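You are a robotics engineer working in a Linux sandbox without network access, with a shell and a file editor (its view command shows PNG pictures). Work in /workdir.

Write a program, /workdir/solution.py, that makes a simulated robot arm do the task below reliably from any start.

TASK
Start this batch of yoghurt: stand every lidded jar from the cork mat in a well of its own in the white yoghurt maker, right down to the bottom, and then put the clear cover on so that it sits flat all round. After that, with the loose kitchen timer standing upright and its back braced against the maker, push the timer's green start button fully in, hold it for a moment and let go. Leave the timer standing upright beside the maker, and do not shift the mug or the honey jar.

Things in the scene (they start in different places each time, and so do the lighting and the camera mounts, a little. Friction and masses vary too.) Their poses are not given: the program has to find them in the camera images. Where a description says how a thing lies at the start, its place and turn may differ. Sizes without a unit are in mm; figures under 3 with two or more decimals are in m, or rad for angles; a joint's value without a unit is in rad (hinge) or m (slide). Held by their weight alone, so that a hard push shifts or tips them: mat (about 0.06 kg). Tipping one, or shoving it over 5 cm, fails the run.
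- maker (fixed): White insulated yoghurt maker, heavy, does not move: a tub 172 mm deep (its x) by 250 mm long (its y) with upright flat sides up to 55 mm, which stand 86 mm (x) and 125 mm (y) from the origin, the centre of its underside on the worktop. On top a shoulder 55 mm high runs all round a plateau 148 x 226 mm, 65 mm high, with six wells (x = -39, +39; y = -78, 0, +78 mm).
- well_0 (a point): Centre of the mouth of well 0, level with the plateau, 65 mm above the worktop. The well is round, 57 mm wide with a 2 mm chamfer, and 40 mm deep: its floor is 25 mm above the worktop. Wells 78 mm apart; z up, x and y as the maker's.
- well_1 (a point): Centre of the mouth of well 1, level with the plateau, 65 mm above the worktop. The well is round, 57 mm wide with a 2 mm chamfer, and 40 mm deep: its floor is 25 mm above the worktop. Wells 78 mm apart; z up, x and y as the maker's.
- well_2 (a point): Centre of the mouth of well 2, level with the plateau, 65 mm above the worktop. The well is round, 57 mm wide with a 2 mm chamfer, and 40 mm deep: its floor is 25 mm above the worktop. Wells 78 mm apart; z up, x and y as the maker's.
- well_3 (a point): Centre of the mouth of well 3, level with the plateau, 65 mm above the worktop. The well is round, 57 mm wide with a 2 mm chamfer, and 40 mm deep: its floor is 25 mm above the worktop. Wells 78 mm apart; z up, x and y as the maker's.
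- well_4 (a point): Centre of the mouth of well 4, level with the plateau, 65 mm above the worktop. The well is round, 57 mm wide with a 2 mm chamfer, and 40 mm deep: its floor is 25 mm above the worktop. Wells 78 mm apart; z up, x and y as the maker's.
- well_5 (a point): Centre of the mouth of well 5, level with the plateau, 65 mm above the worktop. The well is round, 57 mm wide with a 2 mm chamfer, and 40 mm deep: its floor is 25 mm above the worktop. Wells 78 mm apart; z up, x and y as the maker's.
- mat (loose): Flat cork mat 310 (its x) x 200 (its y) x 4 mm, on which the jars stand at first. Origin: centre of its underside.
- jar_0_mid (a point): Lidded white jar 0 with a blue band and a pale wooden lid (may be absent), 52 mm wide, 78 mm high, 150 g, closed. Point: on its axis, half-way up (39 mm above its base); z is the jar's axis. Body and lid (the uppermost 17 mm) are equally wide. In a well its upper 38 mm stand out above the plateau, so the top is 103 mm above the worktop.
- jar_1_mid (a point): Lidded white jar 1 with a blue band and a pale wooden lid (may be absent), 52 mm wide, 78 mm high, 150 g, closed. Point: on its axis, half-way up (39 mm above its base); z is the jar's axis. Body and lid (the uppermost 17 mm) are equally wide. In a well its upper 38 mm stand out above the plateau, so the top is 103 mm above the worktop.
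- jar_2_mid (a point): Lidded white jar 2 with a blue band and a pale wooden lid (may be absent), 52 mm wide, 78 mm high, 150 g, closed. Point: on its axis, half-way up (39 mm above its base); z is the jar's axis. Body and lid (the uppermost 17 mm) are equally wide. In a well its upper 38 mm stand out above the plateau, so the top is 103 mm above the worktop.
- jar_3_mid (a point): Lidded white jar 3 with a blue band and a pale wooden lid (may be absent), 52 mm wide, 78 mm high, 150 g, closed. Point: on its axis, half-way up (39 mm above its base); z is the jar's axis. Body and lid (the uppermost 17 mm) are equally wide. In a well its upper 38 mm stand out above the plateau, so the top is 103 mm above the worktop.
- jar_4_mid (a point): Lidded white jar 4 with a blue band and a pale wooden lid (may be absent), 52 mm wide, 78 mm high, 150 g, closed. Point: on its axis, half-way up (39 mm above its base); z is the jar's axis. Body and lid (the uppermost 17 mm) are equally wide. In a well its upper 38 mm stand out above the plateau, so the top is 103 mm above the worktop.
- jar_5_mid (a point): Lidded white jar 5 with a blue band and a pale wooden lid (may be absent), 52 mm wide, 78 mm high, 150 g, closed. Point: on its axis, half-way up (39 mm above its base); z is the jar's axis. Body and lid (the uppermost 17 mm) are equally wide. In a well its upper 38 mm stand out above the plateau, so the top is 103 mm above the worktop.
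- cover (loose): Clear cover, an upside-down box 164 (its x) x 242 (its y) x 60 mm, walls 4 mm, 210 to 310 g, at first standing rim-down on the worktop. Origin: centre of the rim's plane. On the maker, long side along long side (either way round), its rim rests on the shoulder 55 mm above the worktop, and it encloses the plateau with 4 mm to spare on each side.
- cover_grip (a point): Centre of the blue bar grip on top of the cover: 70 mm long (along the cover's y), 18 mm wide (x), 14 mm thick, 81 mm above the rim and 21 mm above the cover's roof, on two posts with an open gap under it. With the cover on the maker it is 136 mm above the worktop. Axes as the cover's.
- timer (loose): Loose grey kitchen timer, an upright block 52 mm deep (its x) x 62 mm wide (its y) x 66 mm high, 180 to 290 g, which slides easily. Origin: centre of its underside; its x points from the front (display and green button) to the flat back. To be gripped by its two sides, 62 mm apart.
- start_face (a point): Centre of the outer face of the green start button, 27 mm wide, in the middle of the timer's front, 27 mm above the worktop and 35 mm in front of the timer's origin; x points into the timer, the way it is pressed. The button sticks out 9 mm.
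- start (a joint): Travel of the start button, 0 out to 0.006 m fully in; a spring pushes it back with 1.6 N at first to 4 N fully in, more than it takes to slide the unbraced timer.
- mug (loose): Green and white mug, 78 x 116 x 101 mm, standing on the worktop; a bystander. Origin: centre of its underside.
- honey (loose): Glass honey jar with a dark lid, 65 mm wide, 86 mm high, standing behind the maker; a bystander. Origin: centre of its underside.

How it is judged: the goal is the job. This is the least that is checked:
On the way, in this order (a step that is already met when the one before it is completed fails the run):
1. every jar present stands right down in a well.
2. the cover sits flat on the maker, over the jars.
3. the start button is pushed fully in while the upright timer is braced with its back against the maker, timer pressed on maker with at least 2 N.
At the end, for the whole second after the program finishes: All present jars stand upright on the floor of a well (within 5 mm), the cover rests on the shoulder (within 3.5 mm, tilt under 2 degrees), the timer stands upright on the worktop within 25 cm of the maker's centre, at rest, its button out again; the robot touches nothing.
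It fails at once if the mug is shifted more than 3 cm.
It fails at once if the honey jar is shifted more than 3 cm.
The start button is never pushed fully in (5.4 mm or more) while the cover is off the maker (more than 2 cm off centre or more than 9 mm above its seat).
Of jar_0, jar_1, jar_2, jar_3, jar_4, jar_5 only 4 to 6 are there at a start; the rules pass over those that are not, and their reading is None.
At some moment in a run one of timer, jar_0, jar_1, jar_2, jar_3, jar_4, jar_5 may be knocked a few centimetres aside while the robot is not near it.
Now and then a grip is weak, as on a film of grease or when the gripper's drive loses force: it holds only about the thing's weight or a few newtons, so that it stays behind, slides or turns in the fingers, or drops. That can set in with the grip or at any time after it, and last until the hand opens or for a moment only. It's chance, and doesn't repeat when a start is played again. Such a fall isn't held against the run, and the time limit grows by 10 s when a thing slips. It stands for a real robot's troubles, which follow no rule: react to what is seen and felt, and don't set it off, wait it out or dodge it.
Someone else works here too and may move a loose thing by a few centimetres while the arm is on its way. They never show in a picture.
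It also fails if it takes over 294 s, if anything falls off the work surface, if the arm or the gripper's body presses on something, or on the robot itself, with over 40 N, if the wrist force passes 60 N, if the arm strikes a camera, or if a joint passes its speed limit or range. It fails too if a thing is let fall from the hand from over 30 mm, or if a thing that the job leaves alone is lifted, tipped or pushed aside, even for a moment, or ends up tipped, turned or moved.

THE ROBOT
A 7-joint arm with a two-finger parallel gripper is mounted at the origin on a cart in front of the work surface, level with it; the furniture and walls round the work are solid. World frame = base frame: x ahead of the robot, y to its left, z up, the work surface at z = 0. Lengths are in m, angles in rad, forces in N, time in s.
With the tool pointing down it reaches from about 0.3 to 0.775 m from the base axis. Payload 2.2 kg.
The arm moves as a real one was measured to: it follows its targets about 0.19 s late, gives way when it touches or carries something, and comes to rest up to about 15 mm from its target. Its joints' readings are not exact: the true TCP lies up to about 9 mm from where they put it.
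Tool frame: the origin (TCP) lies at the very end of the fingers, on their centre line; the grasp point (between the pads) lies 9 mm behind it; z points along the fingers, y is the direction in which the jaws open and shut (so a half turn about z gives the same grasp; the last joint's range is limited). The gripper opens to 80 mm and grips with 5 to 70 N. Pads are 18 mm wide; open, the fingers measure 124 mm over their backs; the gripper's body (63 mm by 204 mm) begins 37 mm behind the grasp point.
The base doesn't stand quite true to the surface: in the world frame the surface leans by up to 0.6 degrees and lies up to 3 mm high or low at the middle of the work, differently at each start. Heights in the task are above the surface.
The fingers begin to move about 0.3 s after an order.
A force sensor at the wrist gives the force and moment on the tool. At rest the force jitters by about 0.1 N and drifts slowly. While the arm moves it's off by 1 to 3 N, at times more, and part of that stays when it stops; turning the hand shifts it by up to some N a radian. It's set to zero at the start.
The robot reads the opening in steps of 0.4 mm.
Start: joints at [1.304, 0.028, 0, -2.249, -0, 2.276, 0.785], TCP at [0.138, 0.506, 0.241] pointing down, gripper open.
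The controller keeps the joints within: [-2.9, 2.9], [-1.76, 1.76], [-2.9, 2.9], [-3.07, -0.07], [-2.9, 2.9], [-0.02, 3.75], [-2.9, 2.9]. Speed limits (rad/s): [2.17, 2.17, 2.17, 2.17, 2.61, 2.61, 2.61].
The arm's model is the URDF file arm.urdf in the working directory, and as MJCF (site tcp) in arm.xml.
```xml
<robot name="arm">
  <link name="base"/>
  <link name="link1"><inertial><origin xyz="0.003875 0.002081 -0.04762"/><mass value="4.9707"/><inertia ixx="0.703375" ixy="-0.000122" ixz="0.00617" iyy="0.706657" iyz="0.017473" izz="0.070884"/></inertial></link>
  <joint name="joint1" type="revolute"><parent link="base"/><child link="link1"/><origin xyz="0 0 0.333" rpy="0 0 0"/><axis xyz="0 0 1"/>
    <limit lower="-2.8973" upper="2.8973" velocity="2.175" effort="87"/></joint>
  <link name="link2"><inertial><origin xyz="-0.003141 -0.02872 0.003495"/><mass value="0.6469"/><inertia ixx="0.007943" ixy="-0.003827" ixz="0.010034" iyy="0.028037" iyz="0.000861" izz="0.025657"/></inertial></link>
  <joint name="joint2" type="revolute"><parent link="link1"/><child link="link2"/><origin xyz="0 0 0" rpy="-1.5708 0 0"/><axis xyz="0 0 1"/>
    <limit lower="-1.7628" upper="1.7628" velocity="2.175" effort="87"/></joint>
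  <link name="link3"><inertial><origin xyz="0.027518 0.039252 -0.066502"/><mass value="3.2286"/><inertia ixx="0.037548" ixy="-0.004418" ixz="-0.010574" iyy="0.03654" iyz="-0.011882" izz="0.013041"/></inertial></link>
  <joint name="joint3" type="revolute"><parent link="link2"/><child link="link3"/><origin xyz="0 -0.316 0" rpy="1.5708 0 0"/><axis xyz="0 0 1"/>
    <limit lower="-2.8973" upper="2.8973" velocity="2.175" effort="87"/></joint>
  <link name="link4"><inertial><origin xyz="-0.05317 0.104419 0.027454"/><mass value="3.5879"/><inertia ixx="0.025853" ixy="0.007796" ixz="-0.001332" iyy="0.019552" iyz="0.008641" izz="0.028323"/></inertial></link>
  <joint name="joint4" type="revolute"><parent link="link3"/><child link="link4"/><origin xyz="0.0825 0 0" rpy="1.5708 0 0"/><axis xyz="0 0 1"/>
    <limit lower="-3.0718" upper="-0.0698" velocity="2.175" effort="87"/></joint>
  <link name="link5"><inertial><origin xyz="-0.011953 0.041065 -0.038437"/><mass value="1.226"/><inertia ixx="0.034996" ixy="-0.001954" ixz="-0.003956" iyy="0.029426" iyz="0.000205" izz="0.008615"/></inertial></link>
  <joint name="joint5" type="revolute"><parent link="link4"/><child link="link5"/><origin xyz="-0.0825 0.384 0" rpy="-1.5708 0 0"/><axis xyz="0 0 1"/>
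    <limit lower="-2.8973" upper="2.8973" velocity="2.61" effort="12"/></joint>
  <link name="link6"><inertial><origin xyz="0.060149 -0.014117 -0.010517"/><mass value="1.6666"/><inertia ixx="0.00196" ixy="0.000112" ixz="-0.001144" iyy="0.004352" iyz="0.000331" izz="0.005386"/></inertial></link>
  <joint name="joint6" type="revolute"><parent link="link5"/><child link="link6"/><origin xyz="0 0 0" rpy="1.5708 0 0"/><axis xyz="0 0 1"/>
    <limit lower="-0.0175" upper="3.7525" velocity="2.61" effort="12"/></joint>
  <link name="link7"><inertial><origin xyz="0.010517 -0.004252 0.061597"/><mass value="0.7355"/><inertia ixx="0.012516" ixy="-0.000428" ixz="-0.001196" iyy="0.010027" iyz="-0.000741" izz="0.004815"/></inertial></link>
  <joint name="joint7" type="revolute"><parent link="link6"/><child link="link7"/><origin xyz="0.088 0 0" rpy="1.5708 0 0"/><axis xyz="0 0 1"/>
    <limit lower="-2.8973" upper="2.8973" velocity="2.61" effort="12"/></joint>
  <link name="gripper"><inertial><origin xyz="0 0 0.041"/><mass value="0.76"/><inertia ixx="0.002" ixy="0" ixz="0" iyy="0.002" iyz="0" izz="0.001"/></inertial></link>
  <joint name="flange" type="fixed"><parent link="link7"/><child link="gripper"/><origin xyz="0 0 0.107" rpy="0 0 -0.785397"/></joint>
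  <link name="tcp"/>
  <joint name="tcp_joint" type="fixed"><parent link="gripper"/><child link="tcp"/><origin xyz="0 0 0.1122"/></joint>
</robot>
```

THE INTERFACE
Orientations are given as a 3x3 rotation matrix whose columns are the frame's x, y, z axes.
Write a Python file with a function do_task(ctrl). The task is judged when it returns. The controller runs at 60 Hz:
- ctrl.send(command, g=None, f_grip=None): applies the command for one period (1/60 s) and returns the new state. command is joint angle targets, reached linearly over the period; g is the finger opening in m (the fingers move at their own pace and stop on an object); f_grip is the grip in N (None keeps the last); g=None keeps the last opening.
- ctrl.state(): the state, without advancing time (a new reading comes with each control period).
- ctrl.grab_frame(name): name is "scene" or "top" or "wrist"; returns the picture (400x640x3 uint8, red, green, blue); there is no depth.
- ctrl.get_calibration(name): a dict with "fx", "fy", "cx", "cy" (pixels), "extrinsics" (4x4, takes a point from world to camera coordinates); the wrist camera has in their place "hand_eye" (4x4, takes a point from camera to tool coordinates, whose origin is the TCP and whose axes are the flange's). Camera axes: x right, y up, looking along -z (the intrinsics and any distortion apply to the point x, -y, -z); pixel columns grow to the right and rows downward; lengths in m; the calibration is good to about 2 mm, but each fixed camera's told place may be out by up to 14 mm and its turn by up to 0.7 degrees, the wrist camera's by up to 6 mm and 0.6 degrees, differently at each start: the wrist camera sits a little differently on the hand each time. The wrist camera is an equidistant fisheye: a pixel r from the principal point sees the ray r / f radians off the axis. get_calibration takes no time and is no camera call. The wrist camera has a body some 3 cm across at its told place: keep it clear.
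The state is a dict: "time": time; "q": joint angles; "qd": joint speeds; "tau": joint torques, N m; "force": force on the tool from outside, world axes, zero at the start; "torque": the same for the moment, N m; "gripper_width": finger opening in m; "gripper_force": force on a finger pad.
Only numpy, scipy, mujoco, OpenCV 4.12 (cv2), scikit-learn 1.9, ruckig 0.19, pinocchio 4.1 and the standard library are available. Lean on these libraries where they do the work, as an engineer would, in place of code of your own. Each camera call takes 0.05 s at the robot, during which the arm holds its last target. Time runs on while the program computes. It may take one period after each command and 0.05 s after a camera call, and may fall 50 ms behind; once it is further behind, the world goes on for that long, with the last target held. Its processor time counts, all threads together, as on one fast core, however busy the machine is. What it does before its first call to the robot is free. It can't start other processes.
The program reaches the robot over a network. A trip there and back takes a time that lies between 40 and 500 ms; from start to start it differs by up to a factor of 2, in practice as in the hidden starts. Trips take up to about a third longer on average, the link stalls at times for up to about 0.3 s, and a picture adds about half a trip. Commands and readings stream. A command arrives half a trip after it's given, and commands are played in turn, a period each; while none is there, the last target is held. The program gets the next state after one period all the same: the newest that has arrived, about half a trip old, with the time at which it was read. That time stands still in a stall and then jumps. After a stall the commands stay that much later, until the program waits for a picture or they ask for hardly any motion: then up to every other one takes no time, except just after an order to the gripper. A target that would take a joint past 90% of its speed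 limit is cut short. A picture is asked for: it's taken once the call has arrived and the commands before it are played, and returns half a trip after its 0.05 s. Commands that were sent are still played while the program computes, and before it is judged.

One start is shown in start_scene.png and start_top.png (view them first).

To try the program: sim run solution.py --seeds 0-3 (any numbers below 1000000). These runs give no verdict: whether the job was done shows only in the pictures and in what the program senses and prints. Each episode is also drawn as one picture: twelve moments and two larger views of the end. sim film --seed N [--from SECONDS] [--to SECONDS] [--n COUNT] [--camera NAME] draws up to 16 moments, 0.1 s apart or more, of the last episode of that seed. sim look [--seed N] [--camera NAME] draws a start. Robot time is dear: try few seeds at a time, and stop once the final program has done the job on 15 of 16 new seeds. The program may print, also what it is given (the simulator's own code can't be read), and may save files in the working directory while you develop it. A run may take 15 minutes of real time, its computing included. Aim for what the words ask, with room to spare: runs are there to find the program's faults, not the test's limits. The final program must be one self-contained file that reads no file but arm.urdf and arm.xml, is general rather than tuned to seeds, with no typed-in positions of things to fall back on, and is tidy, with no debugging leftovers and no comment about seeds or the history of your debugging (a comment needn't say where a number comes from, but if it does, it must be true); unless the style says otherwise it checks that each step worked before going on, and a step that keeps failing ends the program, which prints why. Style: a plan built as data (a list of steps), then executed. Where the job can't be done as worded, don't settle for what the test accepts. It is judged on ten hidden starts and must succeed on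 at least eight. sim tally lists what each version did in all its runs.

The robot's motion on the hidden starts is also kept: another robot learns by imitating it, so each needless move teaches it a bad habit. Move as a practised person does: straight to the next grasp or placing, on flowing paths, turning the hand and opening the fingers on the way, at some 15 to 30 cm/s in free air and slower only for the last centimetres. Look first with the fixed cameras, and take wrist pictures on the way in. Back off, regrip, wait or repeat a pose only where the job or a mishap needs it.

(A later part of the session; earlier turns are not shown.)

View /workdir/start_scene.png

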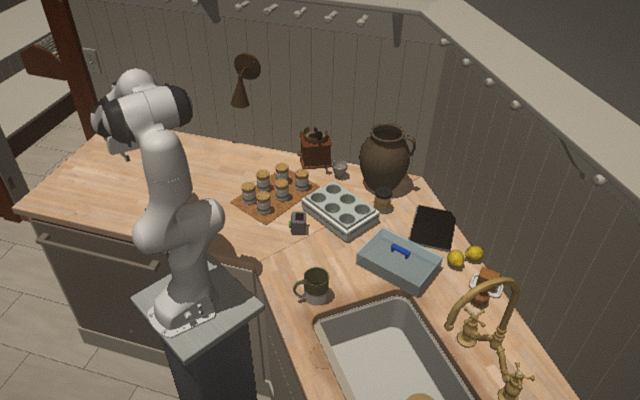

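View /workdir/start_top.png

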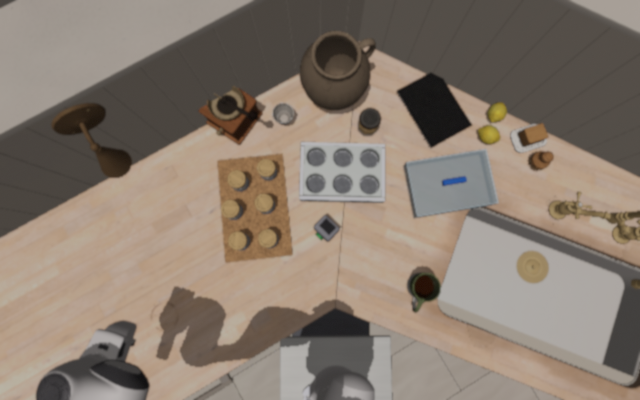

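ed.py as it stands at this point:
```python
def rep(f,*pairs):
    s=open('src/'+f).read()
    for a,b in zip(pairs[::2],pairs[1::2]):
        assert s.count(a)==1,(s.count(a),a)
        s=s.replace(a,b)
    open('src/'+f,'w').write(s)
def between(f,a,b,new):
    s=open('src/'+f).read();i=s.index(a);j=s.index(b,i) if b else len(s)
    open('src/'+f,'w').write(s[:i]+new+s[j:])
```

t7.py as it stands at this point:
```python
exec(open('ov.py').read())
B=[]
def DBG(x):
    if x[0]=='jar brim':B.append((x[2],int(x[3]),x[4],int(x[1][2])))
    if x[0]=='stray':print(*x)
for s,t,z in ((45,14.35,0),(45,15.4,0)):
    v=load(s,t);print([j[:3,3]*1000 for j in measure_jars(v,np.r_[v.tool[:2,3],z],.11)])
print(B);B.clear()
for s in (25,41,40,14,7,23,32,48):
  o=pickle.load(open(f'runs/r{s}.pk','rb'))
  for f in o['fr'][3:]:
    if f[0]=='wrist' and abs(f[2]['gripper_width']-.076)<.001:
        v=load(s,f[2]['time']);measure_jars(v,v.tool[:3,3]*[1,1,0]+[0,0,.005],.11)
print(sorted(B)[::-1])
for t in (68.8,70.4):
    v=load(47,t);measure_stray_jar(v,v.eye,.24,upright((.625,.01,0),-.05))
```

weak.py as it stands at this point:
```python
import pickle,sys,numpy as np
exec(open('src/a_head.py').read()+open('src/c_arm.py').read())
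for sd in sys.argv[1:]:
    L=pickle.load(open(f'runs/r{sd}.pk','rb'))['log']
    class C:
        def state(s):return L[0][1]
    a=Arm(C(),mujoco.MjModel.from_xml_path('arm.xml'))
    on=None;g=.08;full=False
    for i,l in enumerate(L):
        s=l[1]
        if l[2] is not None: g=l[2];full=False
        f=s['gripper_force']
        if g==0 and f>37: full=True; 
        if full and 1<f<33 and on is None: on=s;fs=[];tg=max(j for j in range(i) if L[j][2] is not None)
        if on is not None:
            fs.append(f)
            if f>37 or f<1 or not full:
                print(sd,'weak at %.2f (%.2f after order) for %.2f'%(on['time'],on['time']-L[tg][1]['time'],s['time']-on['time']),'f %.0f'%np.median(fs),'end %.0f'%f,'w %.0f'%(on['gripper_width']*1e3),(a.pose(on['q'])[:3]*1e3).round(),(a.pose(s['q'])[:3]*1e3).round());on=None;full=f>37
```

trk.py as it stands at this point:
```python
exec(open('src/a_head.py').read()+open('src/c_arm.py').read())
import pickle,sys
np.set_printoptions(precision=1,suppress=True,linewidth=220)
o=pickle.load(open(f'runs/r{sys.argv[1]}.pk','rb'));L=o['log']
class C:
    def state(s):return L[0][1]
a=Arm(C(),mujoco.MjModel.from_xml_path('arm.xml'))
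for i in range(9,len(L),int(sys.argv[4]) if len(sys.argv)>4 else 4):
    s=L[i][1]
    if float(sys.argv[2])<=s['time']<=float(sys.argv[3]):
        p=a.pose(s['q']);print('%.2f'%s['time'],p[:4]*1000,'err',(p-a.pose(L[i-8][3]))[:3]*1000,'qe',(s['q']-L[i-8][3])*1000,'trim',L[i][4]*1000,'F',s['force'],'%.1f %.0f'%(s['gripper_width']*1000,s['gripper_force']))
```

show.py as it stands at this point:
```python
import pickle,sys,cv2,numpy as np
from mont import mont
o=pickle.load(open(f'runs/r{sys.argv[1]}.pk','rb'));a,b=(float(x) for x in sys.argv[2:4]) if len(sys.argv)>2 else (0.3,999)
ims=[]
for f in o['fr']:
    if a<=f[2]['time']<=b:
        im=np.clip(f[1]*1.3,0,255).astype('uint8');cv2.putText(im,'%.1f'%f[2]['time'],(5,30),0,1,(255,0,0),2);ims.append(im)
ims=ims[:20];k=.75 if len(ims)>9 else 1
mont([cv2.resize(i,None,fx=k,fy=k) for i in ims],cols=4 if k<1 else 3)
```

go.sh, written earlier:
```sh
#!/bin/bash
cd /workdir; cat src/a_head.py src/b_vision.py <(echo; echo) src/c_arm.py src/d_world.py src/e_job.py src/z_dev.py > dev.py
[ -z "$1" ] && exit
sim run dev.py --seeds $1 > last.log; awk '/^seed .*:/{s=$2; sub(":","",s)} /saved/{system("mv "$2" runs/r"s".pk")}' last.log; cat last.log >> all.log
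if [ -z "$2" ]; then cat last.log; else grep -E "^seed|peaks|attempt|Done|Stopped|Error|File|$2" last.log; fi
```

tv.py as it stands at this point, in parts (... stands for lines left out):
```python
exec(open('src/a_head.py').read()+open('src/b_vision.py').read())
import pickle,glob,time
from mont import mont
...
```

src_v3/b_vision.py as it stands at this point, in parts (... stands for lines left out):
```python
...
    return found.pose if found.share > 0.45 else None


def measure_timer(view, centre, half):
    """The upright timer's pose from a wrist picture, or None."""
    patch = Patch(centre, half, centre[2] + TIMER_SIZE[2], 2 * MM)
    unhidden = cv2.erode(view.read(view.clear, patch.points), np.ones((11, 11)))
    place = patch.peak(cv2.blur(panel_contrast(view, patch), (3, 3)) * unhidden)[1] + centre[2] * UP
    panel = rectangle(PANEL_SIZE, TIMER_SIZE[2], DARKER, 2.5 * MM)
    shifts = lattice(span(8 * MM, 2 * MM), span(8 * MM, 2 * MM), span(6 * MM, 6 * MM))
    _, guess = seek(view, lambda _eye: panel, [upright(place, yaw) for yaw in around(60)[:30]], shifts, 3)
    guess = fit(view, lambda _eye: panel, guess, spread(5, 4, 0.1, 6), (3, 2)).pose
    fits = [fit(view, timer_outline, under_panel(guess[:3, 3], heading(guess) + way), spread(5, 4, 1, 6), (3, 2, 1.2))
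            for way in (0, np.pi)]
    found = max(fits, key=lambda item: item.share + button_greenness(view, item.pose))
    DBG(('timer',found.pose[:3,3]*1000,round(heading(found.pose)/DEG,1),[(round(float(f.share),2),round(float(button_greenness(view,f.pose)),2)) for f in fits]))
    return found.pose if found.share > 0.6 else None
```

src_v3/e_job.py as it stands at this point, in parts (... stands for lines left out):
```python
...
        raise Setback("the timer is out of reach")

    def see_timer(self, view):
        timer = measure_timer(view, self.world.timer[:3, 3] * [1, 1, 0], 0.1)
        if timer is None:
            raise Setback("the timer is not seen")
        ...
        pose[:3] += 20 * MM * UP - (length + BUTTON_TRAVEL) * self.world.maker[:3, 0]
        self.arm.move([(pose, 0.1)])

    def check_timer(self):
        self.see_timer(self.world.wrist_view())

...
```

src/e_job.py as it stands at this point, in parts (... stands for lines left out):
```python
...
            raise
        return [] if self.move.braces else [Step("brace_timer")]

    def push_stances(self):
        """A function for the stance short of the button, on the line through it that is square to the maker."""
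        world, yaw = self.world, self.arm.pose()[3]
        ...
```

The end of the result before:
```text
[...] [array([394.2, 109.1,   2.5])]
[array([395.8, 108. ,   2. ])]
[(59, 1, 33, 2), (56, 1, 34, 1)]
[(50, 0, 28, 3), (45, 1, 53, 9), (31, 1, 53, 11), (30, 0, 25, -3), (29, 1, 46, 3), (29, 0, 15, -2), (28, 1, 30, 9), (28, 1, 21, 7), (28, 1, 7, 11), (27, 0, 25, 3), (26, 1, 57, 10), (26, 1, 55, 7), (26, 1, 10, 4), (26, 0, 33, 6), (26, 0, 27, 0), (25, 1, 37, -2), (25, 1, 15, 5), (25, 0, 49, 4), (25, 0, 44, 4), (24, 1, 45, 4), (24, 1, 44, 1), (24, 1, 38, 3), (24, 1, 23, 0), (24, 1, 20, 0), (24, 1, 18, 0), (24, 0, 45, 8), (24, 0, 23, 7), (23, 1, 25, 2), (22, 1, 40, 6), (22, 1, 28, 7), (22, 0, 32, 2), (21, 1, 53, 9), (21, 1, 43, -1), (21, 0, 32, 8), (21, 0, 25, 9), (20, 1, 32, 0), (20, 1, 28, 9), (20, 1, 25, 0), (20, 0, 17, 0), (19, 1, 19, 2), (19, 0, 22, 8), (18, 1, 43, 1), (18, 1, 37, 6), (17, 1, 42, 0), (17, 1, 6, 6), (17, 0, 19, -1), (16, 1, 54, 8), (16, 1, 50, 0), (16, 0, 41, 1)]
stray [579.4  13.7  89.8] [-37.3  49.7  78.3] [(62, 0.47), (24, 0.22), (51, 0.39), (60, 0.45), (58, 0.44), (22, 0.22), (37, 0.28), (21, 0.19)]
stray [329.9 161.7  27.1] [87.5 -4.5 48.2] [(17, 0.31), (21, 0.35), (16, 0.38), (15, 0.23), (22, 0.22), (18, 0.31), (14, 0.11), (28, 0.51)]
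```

```bash
cd /workdir && python - <<'E'
from ed import *
rep('b_vision.py','''def measure_timer(view, centre, half):
    """The upright timer's pose from a wrist picture, or None."""
    patch = Patch(centre, half, centre[2] + TIMER_SIZE[2], 2 * MM)
''','''def measure_timer(view, expected):
    """The upright timer's pose from a wrist picture, or None; it is found by its panel or where it is expected."""
    patch = Patch(expected[:3, 3], 0.1, TIMER_SIZE[2], 2 * MM)
''',''' * unhidden)[1] + centre[2] * UP''',''' * unhidden)[1]''',
'''    fits = [fit(view, timer_outline, under_panel(guess[:3, 3], heading(guess) + way), spread(5, 4, 1, 6), (3, 2, 1.2))
            for way in (0, np.pi)]
''','''    guesses = [under_panel(guess[:3, 3], heading(guess) + way) for way in (0, np.pi)]
    guesses.append(seek(view, timer_outline, [expected], shifts)[1])
    fits = [fit(view, timer_outline, guess, spread(5, 4, 1, 6), (3, 2, 1.2)) for guess in guesses]
''')
rep('e_job.py','measure_timer(view, self.world.timer[:3, 3] * [1, 1, 0], 0.1)','measure_timer(view, self.world.timer)')
between('e_job.py','    def push_stances','    def check_timer','''    def before_button(self, short_by, height=0.0):
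        """The pressing stance, short of the button on a line square to the maker; the hand keeps its side."""
        world, yaw = self.world, self.arm.pose()[3]
        side = np.pi * (np.cos(yaw - heading(world.maker)) < -0.5)
        square = world.maker.copy()
        square[:2, 3] = (apply(world.timer, BUTTON) - world.maker[:3, :3] @ BUTTON)[:2]
        return raised(self.press_stance(square, side, yaw if side else np.pi / 4, short_by), height)

    def over_button(self):
        """A stance from which the closed fingers hide little of the timer, whichever side the camera is on."""
        pose = self.before_button(20 * MM, OVERLOOK)
        return pose if pose[4] > 0 else self.before_button(-30 * MM, OVERLOOK)

    def press_start(self):
        arm, world = self.arm, self.world
        in_fingers = distance(arm.pose()[:3], world.timer[:3, 3]) < 20 * MM and arm.pose()[2] < TIMER_SIZE[2]
        if not in_fingers:  # a timer that was left alone may have been moved
            self.travel(self.over_button(), 0.0)
            self.see_timer(world.wrist_view())
        gap, along, turn = self.timer_misfit()
        DBG(('press gap',gap*1000,along*1000,turn/DEG))
        if gap > 45 * MM or abs(turn) > 25 * DEG or abs(along) > (MAKER_SIZE[1] - TIMER_SIZE[1]) / 2:
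            return [Step("brace_timer"), Step("press_start")]
        legs = [(self.before_button(17 * MM, 15 * MM), 0.1)] if in_fingers \\
            else [(self.before_button(20 * MM, 0.7 * OVERLOOK), 0.15), (self.before_button(17 * MM, 5 * MM), 0.15)]
        if arm.move(legs, arm.bump(10), (0.0, GRIP_FORCE), 0.3):
            self.back_off()
            raise Setback("the hand ran into something")
        if arm.width > 20 * MM and not arm.hold(1.5, lambda: arm.width < 20 * MM):
            raise Setback("the fingers do not close")
        unloaded, inward = arm.force, world.maker[:3, 0]
        legs = [(self.before_button(9 * MM), 0.06), (self.before_button(-gap - 35 * MM), 0.025)]
        arm.touch(legs, inward, lambda: PRESS_FORCE)
        arm.hold(0.8)
        world.timer = self.before_maker(along)
        force = (unloaded - arm.force) @ inward
        travel = (arm.tool()[:3, 3] - self.before_button(0)[:3]) @ inward
        DBG(('press',force,travel*1000,(arm.pose(arm.state['q'])-self.before_button(0))*1000))
        arm.move([(self.before_button(17 * MM), 0.08), (self.before_button(20 * MM, 0.7 * OVERLOOK), 0.2),
                  (self.over_button(), 0.2)])
        if force < PRESS_FORCE - 3 or abs(travel - BUTTON_TRAVEL) > 4 * MM:
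            raise Setback(f"the button went in {travel / MM:.0f} mm under {force:.0f} N")
        return []

''')
E
./go.sh; cat > t7.py <<'E'
exec(open('ov.py').read())
v=load(45,118.3);measure_timer(v,upright((.517,-.054,0),.128))
E
python t7.py; ./go.sh 50-57 | grep -vE "^    (jar|  kf|maker|grasp|well|held|lower|seat|timer |[0-9.]+ Step) " | cut -c1-170; python weak.py 50 51 52 53 54 55 56 57
```

```text
timer [516.4 -50.9   1.7] 6.9 [(0.34, -0.03), (0.28, 0.02), (0.98, 0.56)]
seed 50: ran (74.18 s, 0.97 s of it while the program computed)
  peaks (forces smoothed over 0.04 s; joint_speed as a share of its limit): {'wrist_N': 16.4, 'joint_speed': 0.65}
  printed:
    late/early (0.015, True) (0.015, True)
    0.5 Step(action='load_jar', arguments=(3,))
    9.5 Step(action='load_jar', arguments=(4,))
    17.6 Step(action='load_jar', arguments=(5,))
    24.9 Step(action='load_jar', arguments=(0,))
    32.8 Step(action='load_jar', arguments=(1,))
    40.7 Step(action='load_jar', arguments=(2,))
    44.9 s: the grip is weak
    44.9 Step(action='load_jar', arguments=(2,))
    51.0 Step(action='check_mat', arguments=())
    53.4 Step(action='put_cover_on', arguments=())
    cover [ 594.2 -339.2   -2. ] [ 0.1  0.  -9.6] 180 [0.97]
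    cover [607.   29.2  54.5] [ 0.2 -0.1  9.9] 181 [0.99]
    61.1 Step(action='brace_timer', arguments=())
    timer move (array([ 461.4,   -2.9,   42. , 3141.6, -244.3,    0. ]), 0.015, True)
    timer [464.8   1.2  -0.8] 2.7 [(0.94, 0.51), (0.62, -0.39), (0.95, 0.51)]
    timer move (array([ 461.9,    0.9,   41.2, 3189.3, -244.3,    0. ]), 0.015, True)
    timer down [ 0.6  0.6  0.   0.2  9.6 -1.6] [-5.8 -1.6  2.8]
    67.2 Step(action='press_start', arguments=())
    press gap -0.6417865748948315 0.4613145476378422 -0.09316175702742172
    press 11.92861829787738 6.930281771351829 [ 6.7  1.7 -0.9 -2.4 14.1  0. ]
    72.4 Step(action='check_timer', arguments=())
    timer [497.   10.1  -0.7] 10.1 [(0.92, 0.52), (0.64, -0.4), (0.92, 0.52)]
    final gap -1.4194255264672884 0.1693399657281616
    Done after 73 s.
    saved runs/75536113.pk
seed 51: ran (56.28 s, 0.89 s of it while the program computed)
  peaks (forces smoothed over 0.04 s; joint_speed as a share of its limit): {'wrist_N': 15.84, 'joint_speed': 0.49}
  printed:
    late/early (0.015, True) (0.015, True)
    0.5 Step(action='load_jar', arguments=(5,))
    9.0 Step(action='load_jar', arguments=(0,))
    16.9 Step(action='load_jar', arguments=(1,))
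    25.3 Step(action='load_jar', arguments=(2,))
    33.9 Step(action='check_mat', arguments=())
    36.5 Step(action='put_cover_on', arguments=())
    cover [ 598.2 -340.1   -0.4] [-0.  -0.5 -3.3] 186 [0.98]
    cover [645.2  10.8  52.8] [-0.1 -0.5 -5.2] 175 [0.98]
    43.6 Step(action='brace_timer', arguments=())
    timer move (array([ 479.3,   54.5,   42. , 2879.8, -244.3,    0. ]), 0.015, True)
    timer [480.6  56.1  -4. ] -11.5 [(0.59, -0.43), (0.94, 0.57), (0.94, 0.57)]
    timer move (array([ 477.5,   56.8,   38. , 2941.2, -244.3,    0. ]), 0.015, True)
    timer down [ 0.3 -0.   0.   3.6 10.1  3. ] [-5.6  0.5  2.6]
    49.5 Step(action='press_start', arguments=())
    press gap -0.3073087043288236 29.990145962116298 0.17544413652178736
    press 11.722239223738855 6.138248368521408 [ 6.  -1.4 -0.7  1.  13.6  0.4]
    54.6 Step(action='check_timer', arguments=())
    timer [535.7  50.1  -3.6] -5.1 [(0.68, -0.4), (0.94, 0.51), (0.94, 0.51)]
    final gap -0.43338924215019503 0.07082887221442039
    Done after 55 s.
    saved runs/71941855.pk
seed 52: ran (67.76 s, 1.04 s of it while the program computed)
  peaks (forces smoothed over 0.04 s; joint_speed as a share of its limit): {'wrist_N': 16.3, 'joint_speed': 0.69}; upsets: ['timer knocked at 19.4 s']
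  printed:
    late/early (0.015, True) (0.015, True)
    0.4 Step(action='load_jar', arguments=(5,))
    9.4 Step(action='load_jar', arguments=(0,))
    17.0 Step(action='load_jar', arguments=(1,))
    24.8 Step(action='load_jar', arguments=(2,))
    32.5 Step(action='check_mat', arguments=())
    35.2 Step(action='put_cover_on', arguments=())
    cover [ 578.6 -364.8   -1.1] [-0.3  0.1 -0.6] 210 [0.9]
    cover [632.    8.5  54.5] [ -0.1  -0.2 -10.4] 188 [0.95]
    42.4 Step(action='brace_timer', arguments=())
    timer move (array([ 441.4, -125.8,   42. , 2618. , -244.3,    0. ]), 0.015, True)
    timer [ 493.2 -125.8   -0.6] -20.6 [(0.58, -0.51), (0.86, 0.59), (0.08, -0.13)]
    timer move (array([ 489.1, -137.2,   48.4, 1212.1,    0. ,    0. ]), 0.01, False)
    timer [ 492.1 -127.4   -1.2] -20.5 [(0.5, -0.16), (1.0, 0.44), (1.0, 0.44)]
    timer move (array([ 491.9, -127.3,   47.8, 1212.6,    0. ,    0. ]), 0.01, False)
    timer down [ 0.1  0.4  0.  -1.  -1.1  0.3] [-2.4  0.2  3.8]
    50.9 Step(action='brace_timer', arguments=())
    timer move (array([ 423. ,  -14.3,   42.2, -180.7,  244.3,    0. ]), 0.015, True)
    timer [426.7 -13.1  -0.2] -10.3 [(0.51, -0.13), (1.0, 0.14), (0.98, 0.14)]
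    timer move (array([ 423.9,  -12.6,   41.8, -179.6,  244.3,    0. ]), 0.015, True)
    55.4 s: brace_timer, attempt 1: the grip is weak
    55.4 Step(action='brace_timer', arguments=())
    timer move (array([ 423.3,  -12.5,   42. , -179.6,  244.3,    0. ]), 0.015, True)
    timer [426.4 -13.8  -0.4] -10.4 [(0.52, -0.13), (1.0, 0.14), (1.0, 0.14)]
    timer move (array([ 423.6,  -13.4,   41.6, -180.8,  244.3,    0. ]), 0.015, True)
    timer down [-1.6  0.2  0.   6.1 12.1  1.1] [-6.9  1.2  2.4]
    60.4 Step(action='press_start', arguments=())
    press gap 1.6201925431372777 -60.081351508120676 0.06589095748152878
    press 12.062883284873964 6.0171425301905295 [  5.8  -1.9  -0.8   0.8 -14.   -0.4]
    65.8 Step(action='check_timer', arguments=())
    timer [509.3 -30.8  -0.9] -10.3 [(0.59, 0.01), (0.98, 0.58), (0.98, 0.58)]
    final gap 0.25657464793649165 0.07169675133886039
    Done after 66 s.
    saved runs/72382391.pk
seed 53: ran (37.31 s, 0.72 s of it while the program computed)
  peaks (forces smoothed over 0.04 s; joint_speed as a share of its limit): {'wrist_N': 25.9, 'joint_speed': 0.58}
  printed:
    late/early (0.015, True) (0.015, True)
    0.5 Step(action='load_jar', arguments=(5,))
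    8.9 Step(action='load_jar', arguments=(0,))
    16.7 Step(action='load_jar', arguments=(1,))
    24.8 Step(action='load_jar', arguments=(2,))
    28.7 s: load_jar, attempt 1: the fingers came down on something
    28.7 Step(action='load_jar', arguments=(2,))
    30.2 s: load_jar, attempt 2: the hand ran into something
    30.2 Step(action='load_jar', arguments=(2,))
    32.4 s: load_jar, attempt 3: the fingers came down on something
    32.4 Step(action='load_jar', arguments=(2,))
    34.0 s: load_jar, attempt 4: the hand ran into something
    34.0 Step(action='load_jar', arguments=(2,))
    35.8 s: load_jar, attempt 5: the hand ran into something
    Stopped: load_jar keeps failing.
    saved runs/77321941.pk
seed 54: ran (75.79 s, 1.18 s of it while the program computed)
  peaks (forces smoothed over 0.04 s; joint_speed as a share of its limit): {'wrist_N': 16.36, 'joint_speed': 0.69}; upsets: ['timer knocked at 25.3 s', 'cover was moved 
  printed:
    late/early (0.015, True) (0.015, True)
    0.3 Step(action='load_jar', arguments=(3,))
    9.1 Step(action='load_jar', arguments=(4,))
    17.0 Step(action='load_jar', arguments=(5,))
    24.3 Step(action='load_jar', arguments=(0,))
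    32.4 Step(action='load_jar', arguments=(1,))
    40.6 Step(action='load_jar', arguments=(2,))
    48.4 Step(action='check_mat', arguments=())
    50.8 Step(action='put_cover_on', arguments=())
    cover [ 582.2 -382.4   -1.6] [0.1 0.2 4.6] 199 [0.87]
    53.2 s: put_cover_on, attempt 1: the grip is weak
    53.2 Step(action='put_cover_on', arguments=())
    cover [ 583.2 -382.4   -2. ] [0.1 0.1 4.6] 185 [0.99]
    cover [619.1 -44.8  54.4] [ 0.1 -0.   1.5] 178 [0.99]
    60.8 Step(action='brace_timer', arguments=())
    timer move (array([ 447.9, -133.3,   42. , 3141.6, -244.3,    0. ]), 0.015, True)
    timer [ 417.9 -155.5   -1.4] -1.7 [(0.94, 0.59), (0.61, -0.26), (0.21, 0.05)]
    timer move (array([ 412.1, -155.6,   40.7, 3111.7,   -0. ,    0. ]), 0.0075, True)
    timer [ 417.7 -156.1   -1.6] -1.8 [(0.99, 0.57), (0.64, -0.28), (0.99, 0.57)]
    timer move (array([ 411.9, -156.1,   40.4, 3110.4,   -0. ,    0. ]), 0.0075, True)
    timer down [ 0.3  0.2  0.   4.4  9.9 -0.5] [-5.6  1.3  3.2]
    68.9 Step(action='press_start', arguments=())
    press gap -0.2827416593962351 -59.84351954497242 -0.025984132403093916
    press 10.253200763295027 7.209303644658003 [ 7.2  1.9  0.1 -2.4  8.1 -0.6]
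    74.0 Step(action='check_timer', arguments=())
    timer [ 509.2 -120.7   -1.3] 1.6 [(0.85, 0.56), (0.71, -0.44), (0.41, 0.34)]
    final gap -0.9622912695915753 0.09260711842963429
    Done after 74 s.
    saved runs/78099520.pk
seed 55: ran (76.68 s, 1.43 s of it while the program computed)
  peaks (forces smoothed over 0.04 s; joint_speed as a share of its limit): {'wrist_N': 14.82, 'joint_speed': 0.58}; upsets: ['jar_3 knocked at 58.8 s', 'cover was moved 
  printed:
    late/early (0.005, True) (0.015, True)
    0.4 Step(action='look_at_maker', arguments=())
    timer [ 450.6 -110.5    0.7] 2.4 [(1.0, 0.09), (0.55, -0.11), (1.0, 0.09)]
    4.0 Step(action='brace_timer', arguments=())
    timer move (array([ 444.8, -110.5,   42.7,   41.8,    0. ,    0. ]), 0.015, True)
    timer [ 449.6 -108.4    2. ] 2.8 [(1.0, 0.08), (0.49, -0.1), (1.0, 0.08)]
    timer move (array([ 443.7, -108.5,   44. ,   48. ,    0. ,    0. ]), 0.015, True)
    timer down [-1.1 -0.9  0.  -1.1 13.1  2.1] [-7.5  0.1  2.4]
    10.1 Step(action='load_jar', arguments=(3,))
    17.5 Step(action='load_jar', arguments=(4,))
    24.8 Step(action='load_jar', arguments=(5,))
    32.4 Step(action='load_jar', arguments=(0,))
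    36.4 s: the grip is weak
    36.4 Step(action='load_jar', arguments=(0,))
    42.6 Step(action='load_jar', arguments=(1,))
    50.1 Step(action='load_jar', arguments=(2,))
    57.3 Step(action='check_mat', arguments=())
    60.2 Step(action='put_cover_on', arguments=())
    cover [ 582.7 -327.5    1.8] [-0.6  0.2  4.5] 202 [0.93]
    cover [567.   90.   55.4] [-0.4 -0.  -5.7] 173 [1.0]
    67.6 Step(action='press_start', arguments=())
    timer [445.9  41.8   0.6] -5.6 [(0.58, 0.01), (0.95, 0.58), (0.95, 0.58)]
    press gap 2.330040772419051 -60.672199308122345 0.14276476446767383
    press 9.770865676927297 5.410985512757793 [  5.4  -0.   -1.7  -0.2 -23.7  10.1]
    75.0 Step(action='check_timer', arguments=())
    timer [446.   40.8   1.1] -5.8 [(0.59, -0.01), (0.89, 0.59), (0.91, 0.59)]
    final gap 2.1368867001783642 -0.0614545811738805
    Done after 75 s.
    saved runs/73160006.pk
seed 56: ran (65.68 s, 1.27 s of it while the program computed)
  peaks (forces smoothed over 0.04 s; joint_speed as a share of its limit): {'wrist_N': 16.35, 'joint_speed': 0.69}
  printed:
    late/early (0.015, True) (0.015, True)
    0.5 Step(action='load_jar', arguments=(4,))
    10.0 Step(action='load_jar', arguments=(5,))
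    17.7 Step(action='load_jar', arguments=(0,))
    26.0 Step(action='load_jar', arguments=(1,))
    34.7 Step(action='load_jar', arguments=(2,))
    42.8 Step(action='check_mat', arguments=())
    44.9 Step(action='put_cover_on', arguments=())
    cover [ 600.6 -350.7    1.5] [-0.5 -0.2 -6. ] 183 [0.99]
    cover [632.3 -73.2  54.5] [-0.4 -0.2  4.7] 176 [1.0]
    52.3 Step(action='brace_timer', arguments=())
    timer move (array([ 457.8,  -54.7,   42. , 3141.6, -244.3,    0. ]), 0.015, True)
    timer [458.2 -56.    0.3] 9.8 [(0.93, 0.43), (0.55, -0.35), (0.93, 0.43)]
    timer move (array([ 458.2,  -55.9,   38.3, 3313.1, -349.1,    0. ]), 0.015, True)
    timer down [0.  0.  0.  2.1 6.5 2. ] [-7.1  0.9  2.6]
    58.7 Step(action='press_start', arguments=())
    press gap -0.04725450913134477 30.028089163658983 0.11718290487974765
    press 11.616708593598451 6.556053738128567 [ 6.5  0.9 -0.9 -1.5 14.8  0.1]
    63.9 Step(action='check_timer', arguments=())
    timer [517.6 -52.    0.2] 4.8 [(0.94, 0.46), (0.61, -0.35), (0.94, 0.46)]
    final gap -0.5057472666758489 0.146383318390671
    Done after 64 s.
    saved runs/76250021.pk
seed 57: ran (65.25 s, 0.91 s of it while the program computed)
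  peaks (forces smoothed over 0.04 s; joint_speed as a share of its limit): {'wrist_N': 17.02, 'joint_speed': 0.71}; upsets: ['jar_0 knocked at 47.0 s']
  printed:
    late/early (0.015, True) (0.015, True)
    0.3 Step(action='load_jar', arguments=(4,))
    8.6 Step(action='load_jar', arguments=(5,))
    16.1 Step(action='load_jar', arguments=(0,))
    23.2 Step(action='load_jar', arguments=(1,))
    27.7 s: the grip is weak
    27.7 Step(action='load_jar', arguments=(1,))
    34.2 Step(action='load_jar', arguments=(2,))
    41.3 Step(action='check_mat', arguments=())
    44.1 Step(action='put_cover_on', arguments=())
    cover [ 567.4 -385.1   -2.1] [-0.1 -0.2 43.4] 198 [1.0]
    cover [614.2  28.4  54.2] [-0.  -0.2 -3.4] 177 [1.0]
    51.0 Step(action='brace_timer', arguments=())
    timer move (array([ 481.5, -139.3,   42. ,  785.4,  244.3,    0. ]), 0.015, True)
    timer [ 485.  -136.1   -1.6] 42.8 [(1.0, 0.11), (0.53, -0.12), (1.0, 0.11)]
    timer move (array([ 482.9, -138.3,   40.4,  746.6,  244.3,    0. ]), 0.015, True)
    timer down [-1.3 -1.1  0.   3.3 15.2 -1.8] [-6.9  1.2  3.3]
    58.4 Step(action='press_start', arguments=())
    press gap 1.2166715164270148 -61.180834892275364 -0.10473468118845367
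    press 12.095168245883887 6.6931822839726705 [  6.7  -0.3  -1.   -0.4 -15.3   0.4]
    63.5 Step(action='check_timer', arguments=())
    timer [499.4 -25.8  -2.1] -3.4 [(0.98, 0.45), (0.59, 0.01), (0.94, 0.53)]
    final gap -1.0991336579151967 0.0413673961793072
    Done after 64 s.
    saved runs/78005870.pk
seed 50 drawn, picture: /workdir/pics/film_75_50.png
seed 51 drawn, picture: /workdir/pics/film_75_51.png
seed 52 drawn, picture: /workdir/pics/film_75_52.png
seed 53 drawn, picture: /workdir/pics/film_75_53.png
seed 54 drawn, picture: /workdir/pics/film_75_54.png
seed 55 drawn, picture: /workdir/pics/film_75_55.png
seed 56 drawn, picture: /workdir/pics/film_75_56.png
seed 57 drawn, picture: /workdir/pics/film_75_57.png
8 run
50 weak at 13.06 (0.88 after order) for 4.13 f 26 end 26 w 51 [627. 248.  64.] [649.  31.  78.]
50 weak at 44.20 (0.84 after order) for 0.23 f 5 end 5 w 52 [596. 344.  65.] [596. 345.  66.]
52 weak at 54.69 (0.78 after order) for 0.25 f 17 end 17 w 62 [428. -11.  45.] [429. -11.  48.]
54 weak at 52.52 (0.90 after order) for 0.25 f 10 end 10 w 18 [ 586. -386.   76.] [ 587. -387.   80.]
55 weak at 35.69 (0.82 after order) for 0.27 f 5 end 5 w 51 [366. 253.  62.] [367. 253.  67.]
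57 weak at 26.94 (0.96 after order) for 0.24 f 3 end 3 w 51 [517. 315.  65.] [518. 315.  69.]
```

View /workdir/pics/film_75_53.png

```bash
cd /workdir && sed -n '/^seed 53/,/^seed 54/p' last.log | tail -22 | cut -c1-150; python trk.py 53 26.5 30.5 8 | sed 's/qe.*F/F/'; python show.py 53 26 36
```

View /workdir/m.png

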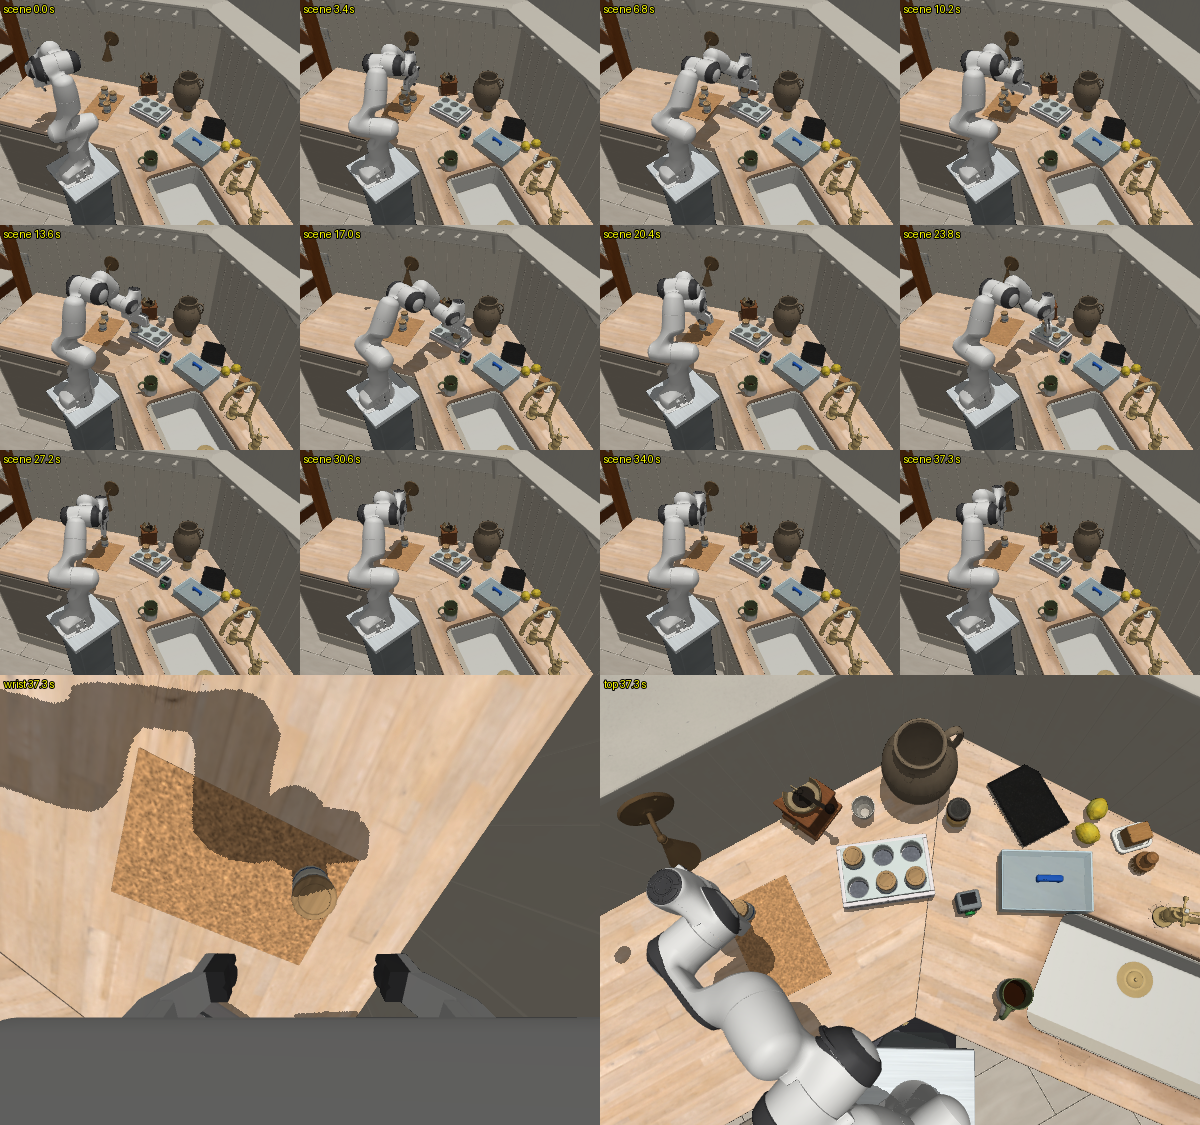

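```text
    maker [0.  0.3 0.2 2.9 1.5 1.5] 137 0.74
      kf [625.3  89.    1.1  -1.7   1.6 159.7] [ 0.4  6.6  4.  -5.7 10.8 -0.7  2.9]
    lower [ 0.  -0.1  0.  -0.5 -0.8 -0.7] [-1.6 -0.9  4.5] True
    24.8 Step(action='load_jar', arguments=(2,))
    jar [509.7 476.2   4.7] 111 0.84
    jar brim [492.4 525.7   2.6] 23 True 45
    28.7 s: load_jar, attempt 1: the fingers came down on something
    28.7 Step(action='load_jar', arguments=(2,))
    30.2 s: load_jar, attempt 2: the hand ran into something
    30.2 Step(action='load_jar', arguments=(2,))
    jar [510.  475.9   5.2] 111 0.84
    jar brim [487.3 533.7   6.4] 16 True 45
    32.4 s: load_jar, attempt 3: the fingers came down on something
    32.4 Step(action='load_jar', arguments=(2,))
    34.0 s: load_jar, attempt 4: the hand ran into something
    34.0 Step(action='load_jar', arguments=(2,))
    35.8 s: load_jar, attempt 5: the hand ran into something
    Stopped: load_jar keeps failing.
    saved runs/77321941.pk
seed 54: ran (75.79 s, 1.18 s of it while the program computed)
seed 53 drawn, picture: /workdir/pics/film_75_53.png
seed 54 drawn, picture: /workdir/pics/film_75_54.png
26.55 [ 533.6  387.3  130.5 2523.2] err [ 2.  -7.2  0.3] F [-1.4 -1.   0.9] 75.8 0
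26.68 [ 527.5  417.1  130.2 2524.7] err [  3.  -12.9  -0. ] F [-0.8  0.  -0.3] 75.8 0
26.82 [ 523.3  441.8  129.4 2523.2] err [  5.1 -20.   -0.9] F [-0.1 -2.2  0.2] 75.8 0
26.95 [ 519.3  463.7  130.2 2515. ] err [  3.9 -12.1  -0. ] F [-11.5 -11.2   1.3] 75.8 0
27.28 [ 515.4  465.3  130.2 2502.4] err [  0.2 -11.5  -0. ] F [ -5.3 -10.2   2.5] 75.8 0
27.42 [ 515.3  465.4  130.2 2501.3] err [  0.1 -11.4  -0. ] F [ -5.2 -10.3   2.5] 75.8 0
27.55 [ 515.3  465.5  129.8 2501.4] err [  0.1 -11.1   4.1] F [-11.2 -15.3   8.3] 75.8 0
27.68 [ 514.6  466.5  123.9 2505.1] err [-0.8 -9.5 12.4] F [ -7.4 -10.6   3.6] 75.8 0
27.81 [ 513.1  472.3  109.1 2520.7] err [-2.3 -3.7  1.3] F [-0.1 -0.2 -0.7] 75.8 0
27.93 [ 511.4  476.6  102.6 2527.7] err [-3.8  1.2 -5.9] F [ 0.2  0.2 -1.2] 75.8 0
28.07 [ 511.7  476.   107.6 2527. ] err [-1.7  5.3 -6.1] F [0.2 0.4 0.4] 75.8 0
28.22 [ 510.5  468.4  119.6 2520. ] err [-0.2  5.2 -3.9] F [-0.2 -0.5  0.1] 75.8 0
28.35 [ 509.7  462.4  133.2 2513.8] err [ 0.5  3.2 -3.4] F [-0.1 -1.3 -0.3] 75.8 0
28.48 [ 509.3  461.3  148.7 2512.4] err [ 0.4  2.6 -3.5] F [ 0.1 -1.1  1.6] 75.8 0
28.62 [ 508.8  460.7  161.8 2512. ] err [-0.1  2.2 -2.3] F [-0.5 -0.4  1.9] 75.8 0
28.75 [ 508.3  460.2  165.7 2512. ] err [-0.6  1.7 -1.5] F [-0.5 -0.7  0.4] 75.8 0
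28.88 [ 508.3  460.2  165.7 2511.9] err [-0.6  1.6 -1.3] F [-0.4 -0.7 -0.1] 75.8 0
29.01 [ 508.5  460.5  163.9 2510.8] err [-1.3 -0.6  2.1] F [-2.5 -2.1  1.7] 75.8 0
29.14 [ 509.9  464.3  152.  2509.5] err [-2.3 -3.1  4. ] F [-0.4 -0.8  0.7] 75.8 0
29.28 [ 512.6  472.5  136.6 2505. ] err [-1.9 -1.   2. ] F [-12.1 -12.6   5.7] 75.8 0
29.42 [ 511.9  472.6  135.8 2498.8] err [-3.4 -3.1  5.8] F [-8.8 -9.   2.6] 75.8 0
29.55 [ 511.7  472.4  135.7 2498.8] err [-3.  -2.6  5. ] F [-4.1 -5.1  2.7] 75.8 0
29.68 [ 510.6  471.7  136.2 2499.1] err [-0.5  0.5  0.9] F [ 0.8 -0.5 -0.4] 75.8 0
29.81 [ 507.1  468.9  142.  2499.5] err [ 0.1  2.1 -4.2] F [-0.1 -0.3 -0.9] 75.8 0
29.95 [ 506.   468.   156.1 2499.4] err [-0.1  2.2 -5.2] F [-0.5 -0.8 -0.4] 75.8 0
30.08 [ 504.3  467.   170.2 2499.8] err [-1.8  1.4 -4.9] F [-1.4 -1.  -0.1] 75.8 0
30.22 [ 503.8  467.1  177.9 2500.2] err [-2.2  1.5 -2.5] F [-1.5 -0.8  0.3] 75.8 0
30.27 [ 503.8  467.1  178.5 2500.2] err [-2.2  1.5 -2.2] F [-1.4 -1.2  0.1] 75.8 0
30.48 [ 503.8  467.1  178.7 2500.7] err [-2.7  1.   0.6] F [-1.4 -1.4  0.2] 75.8 0
```

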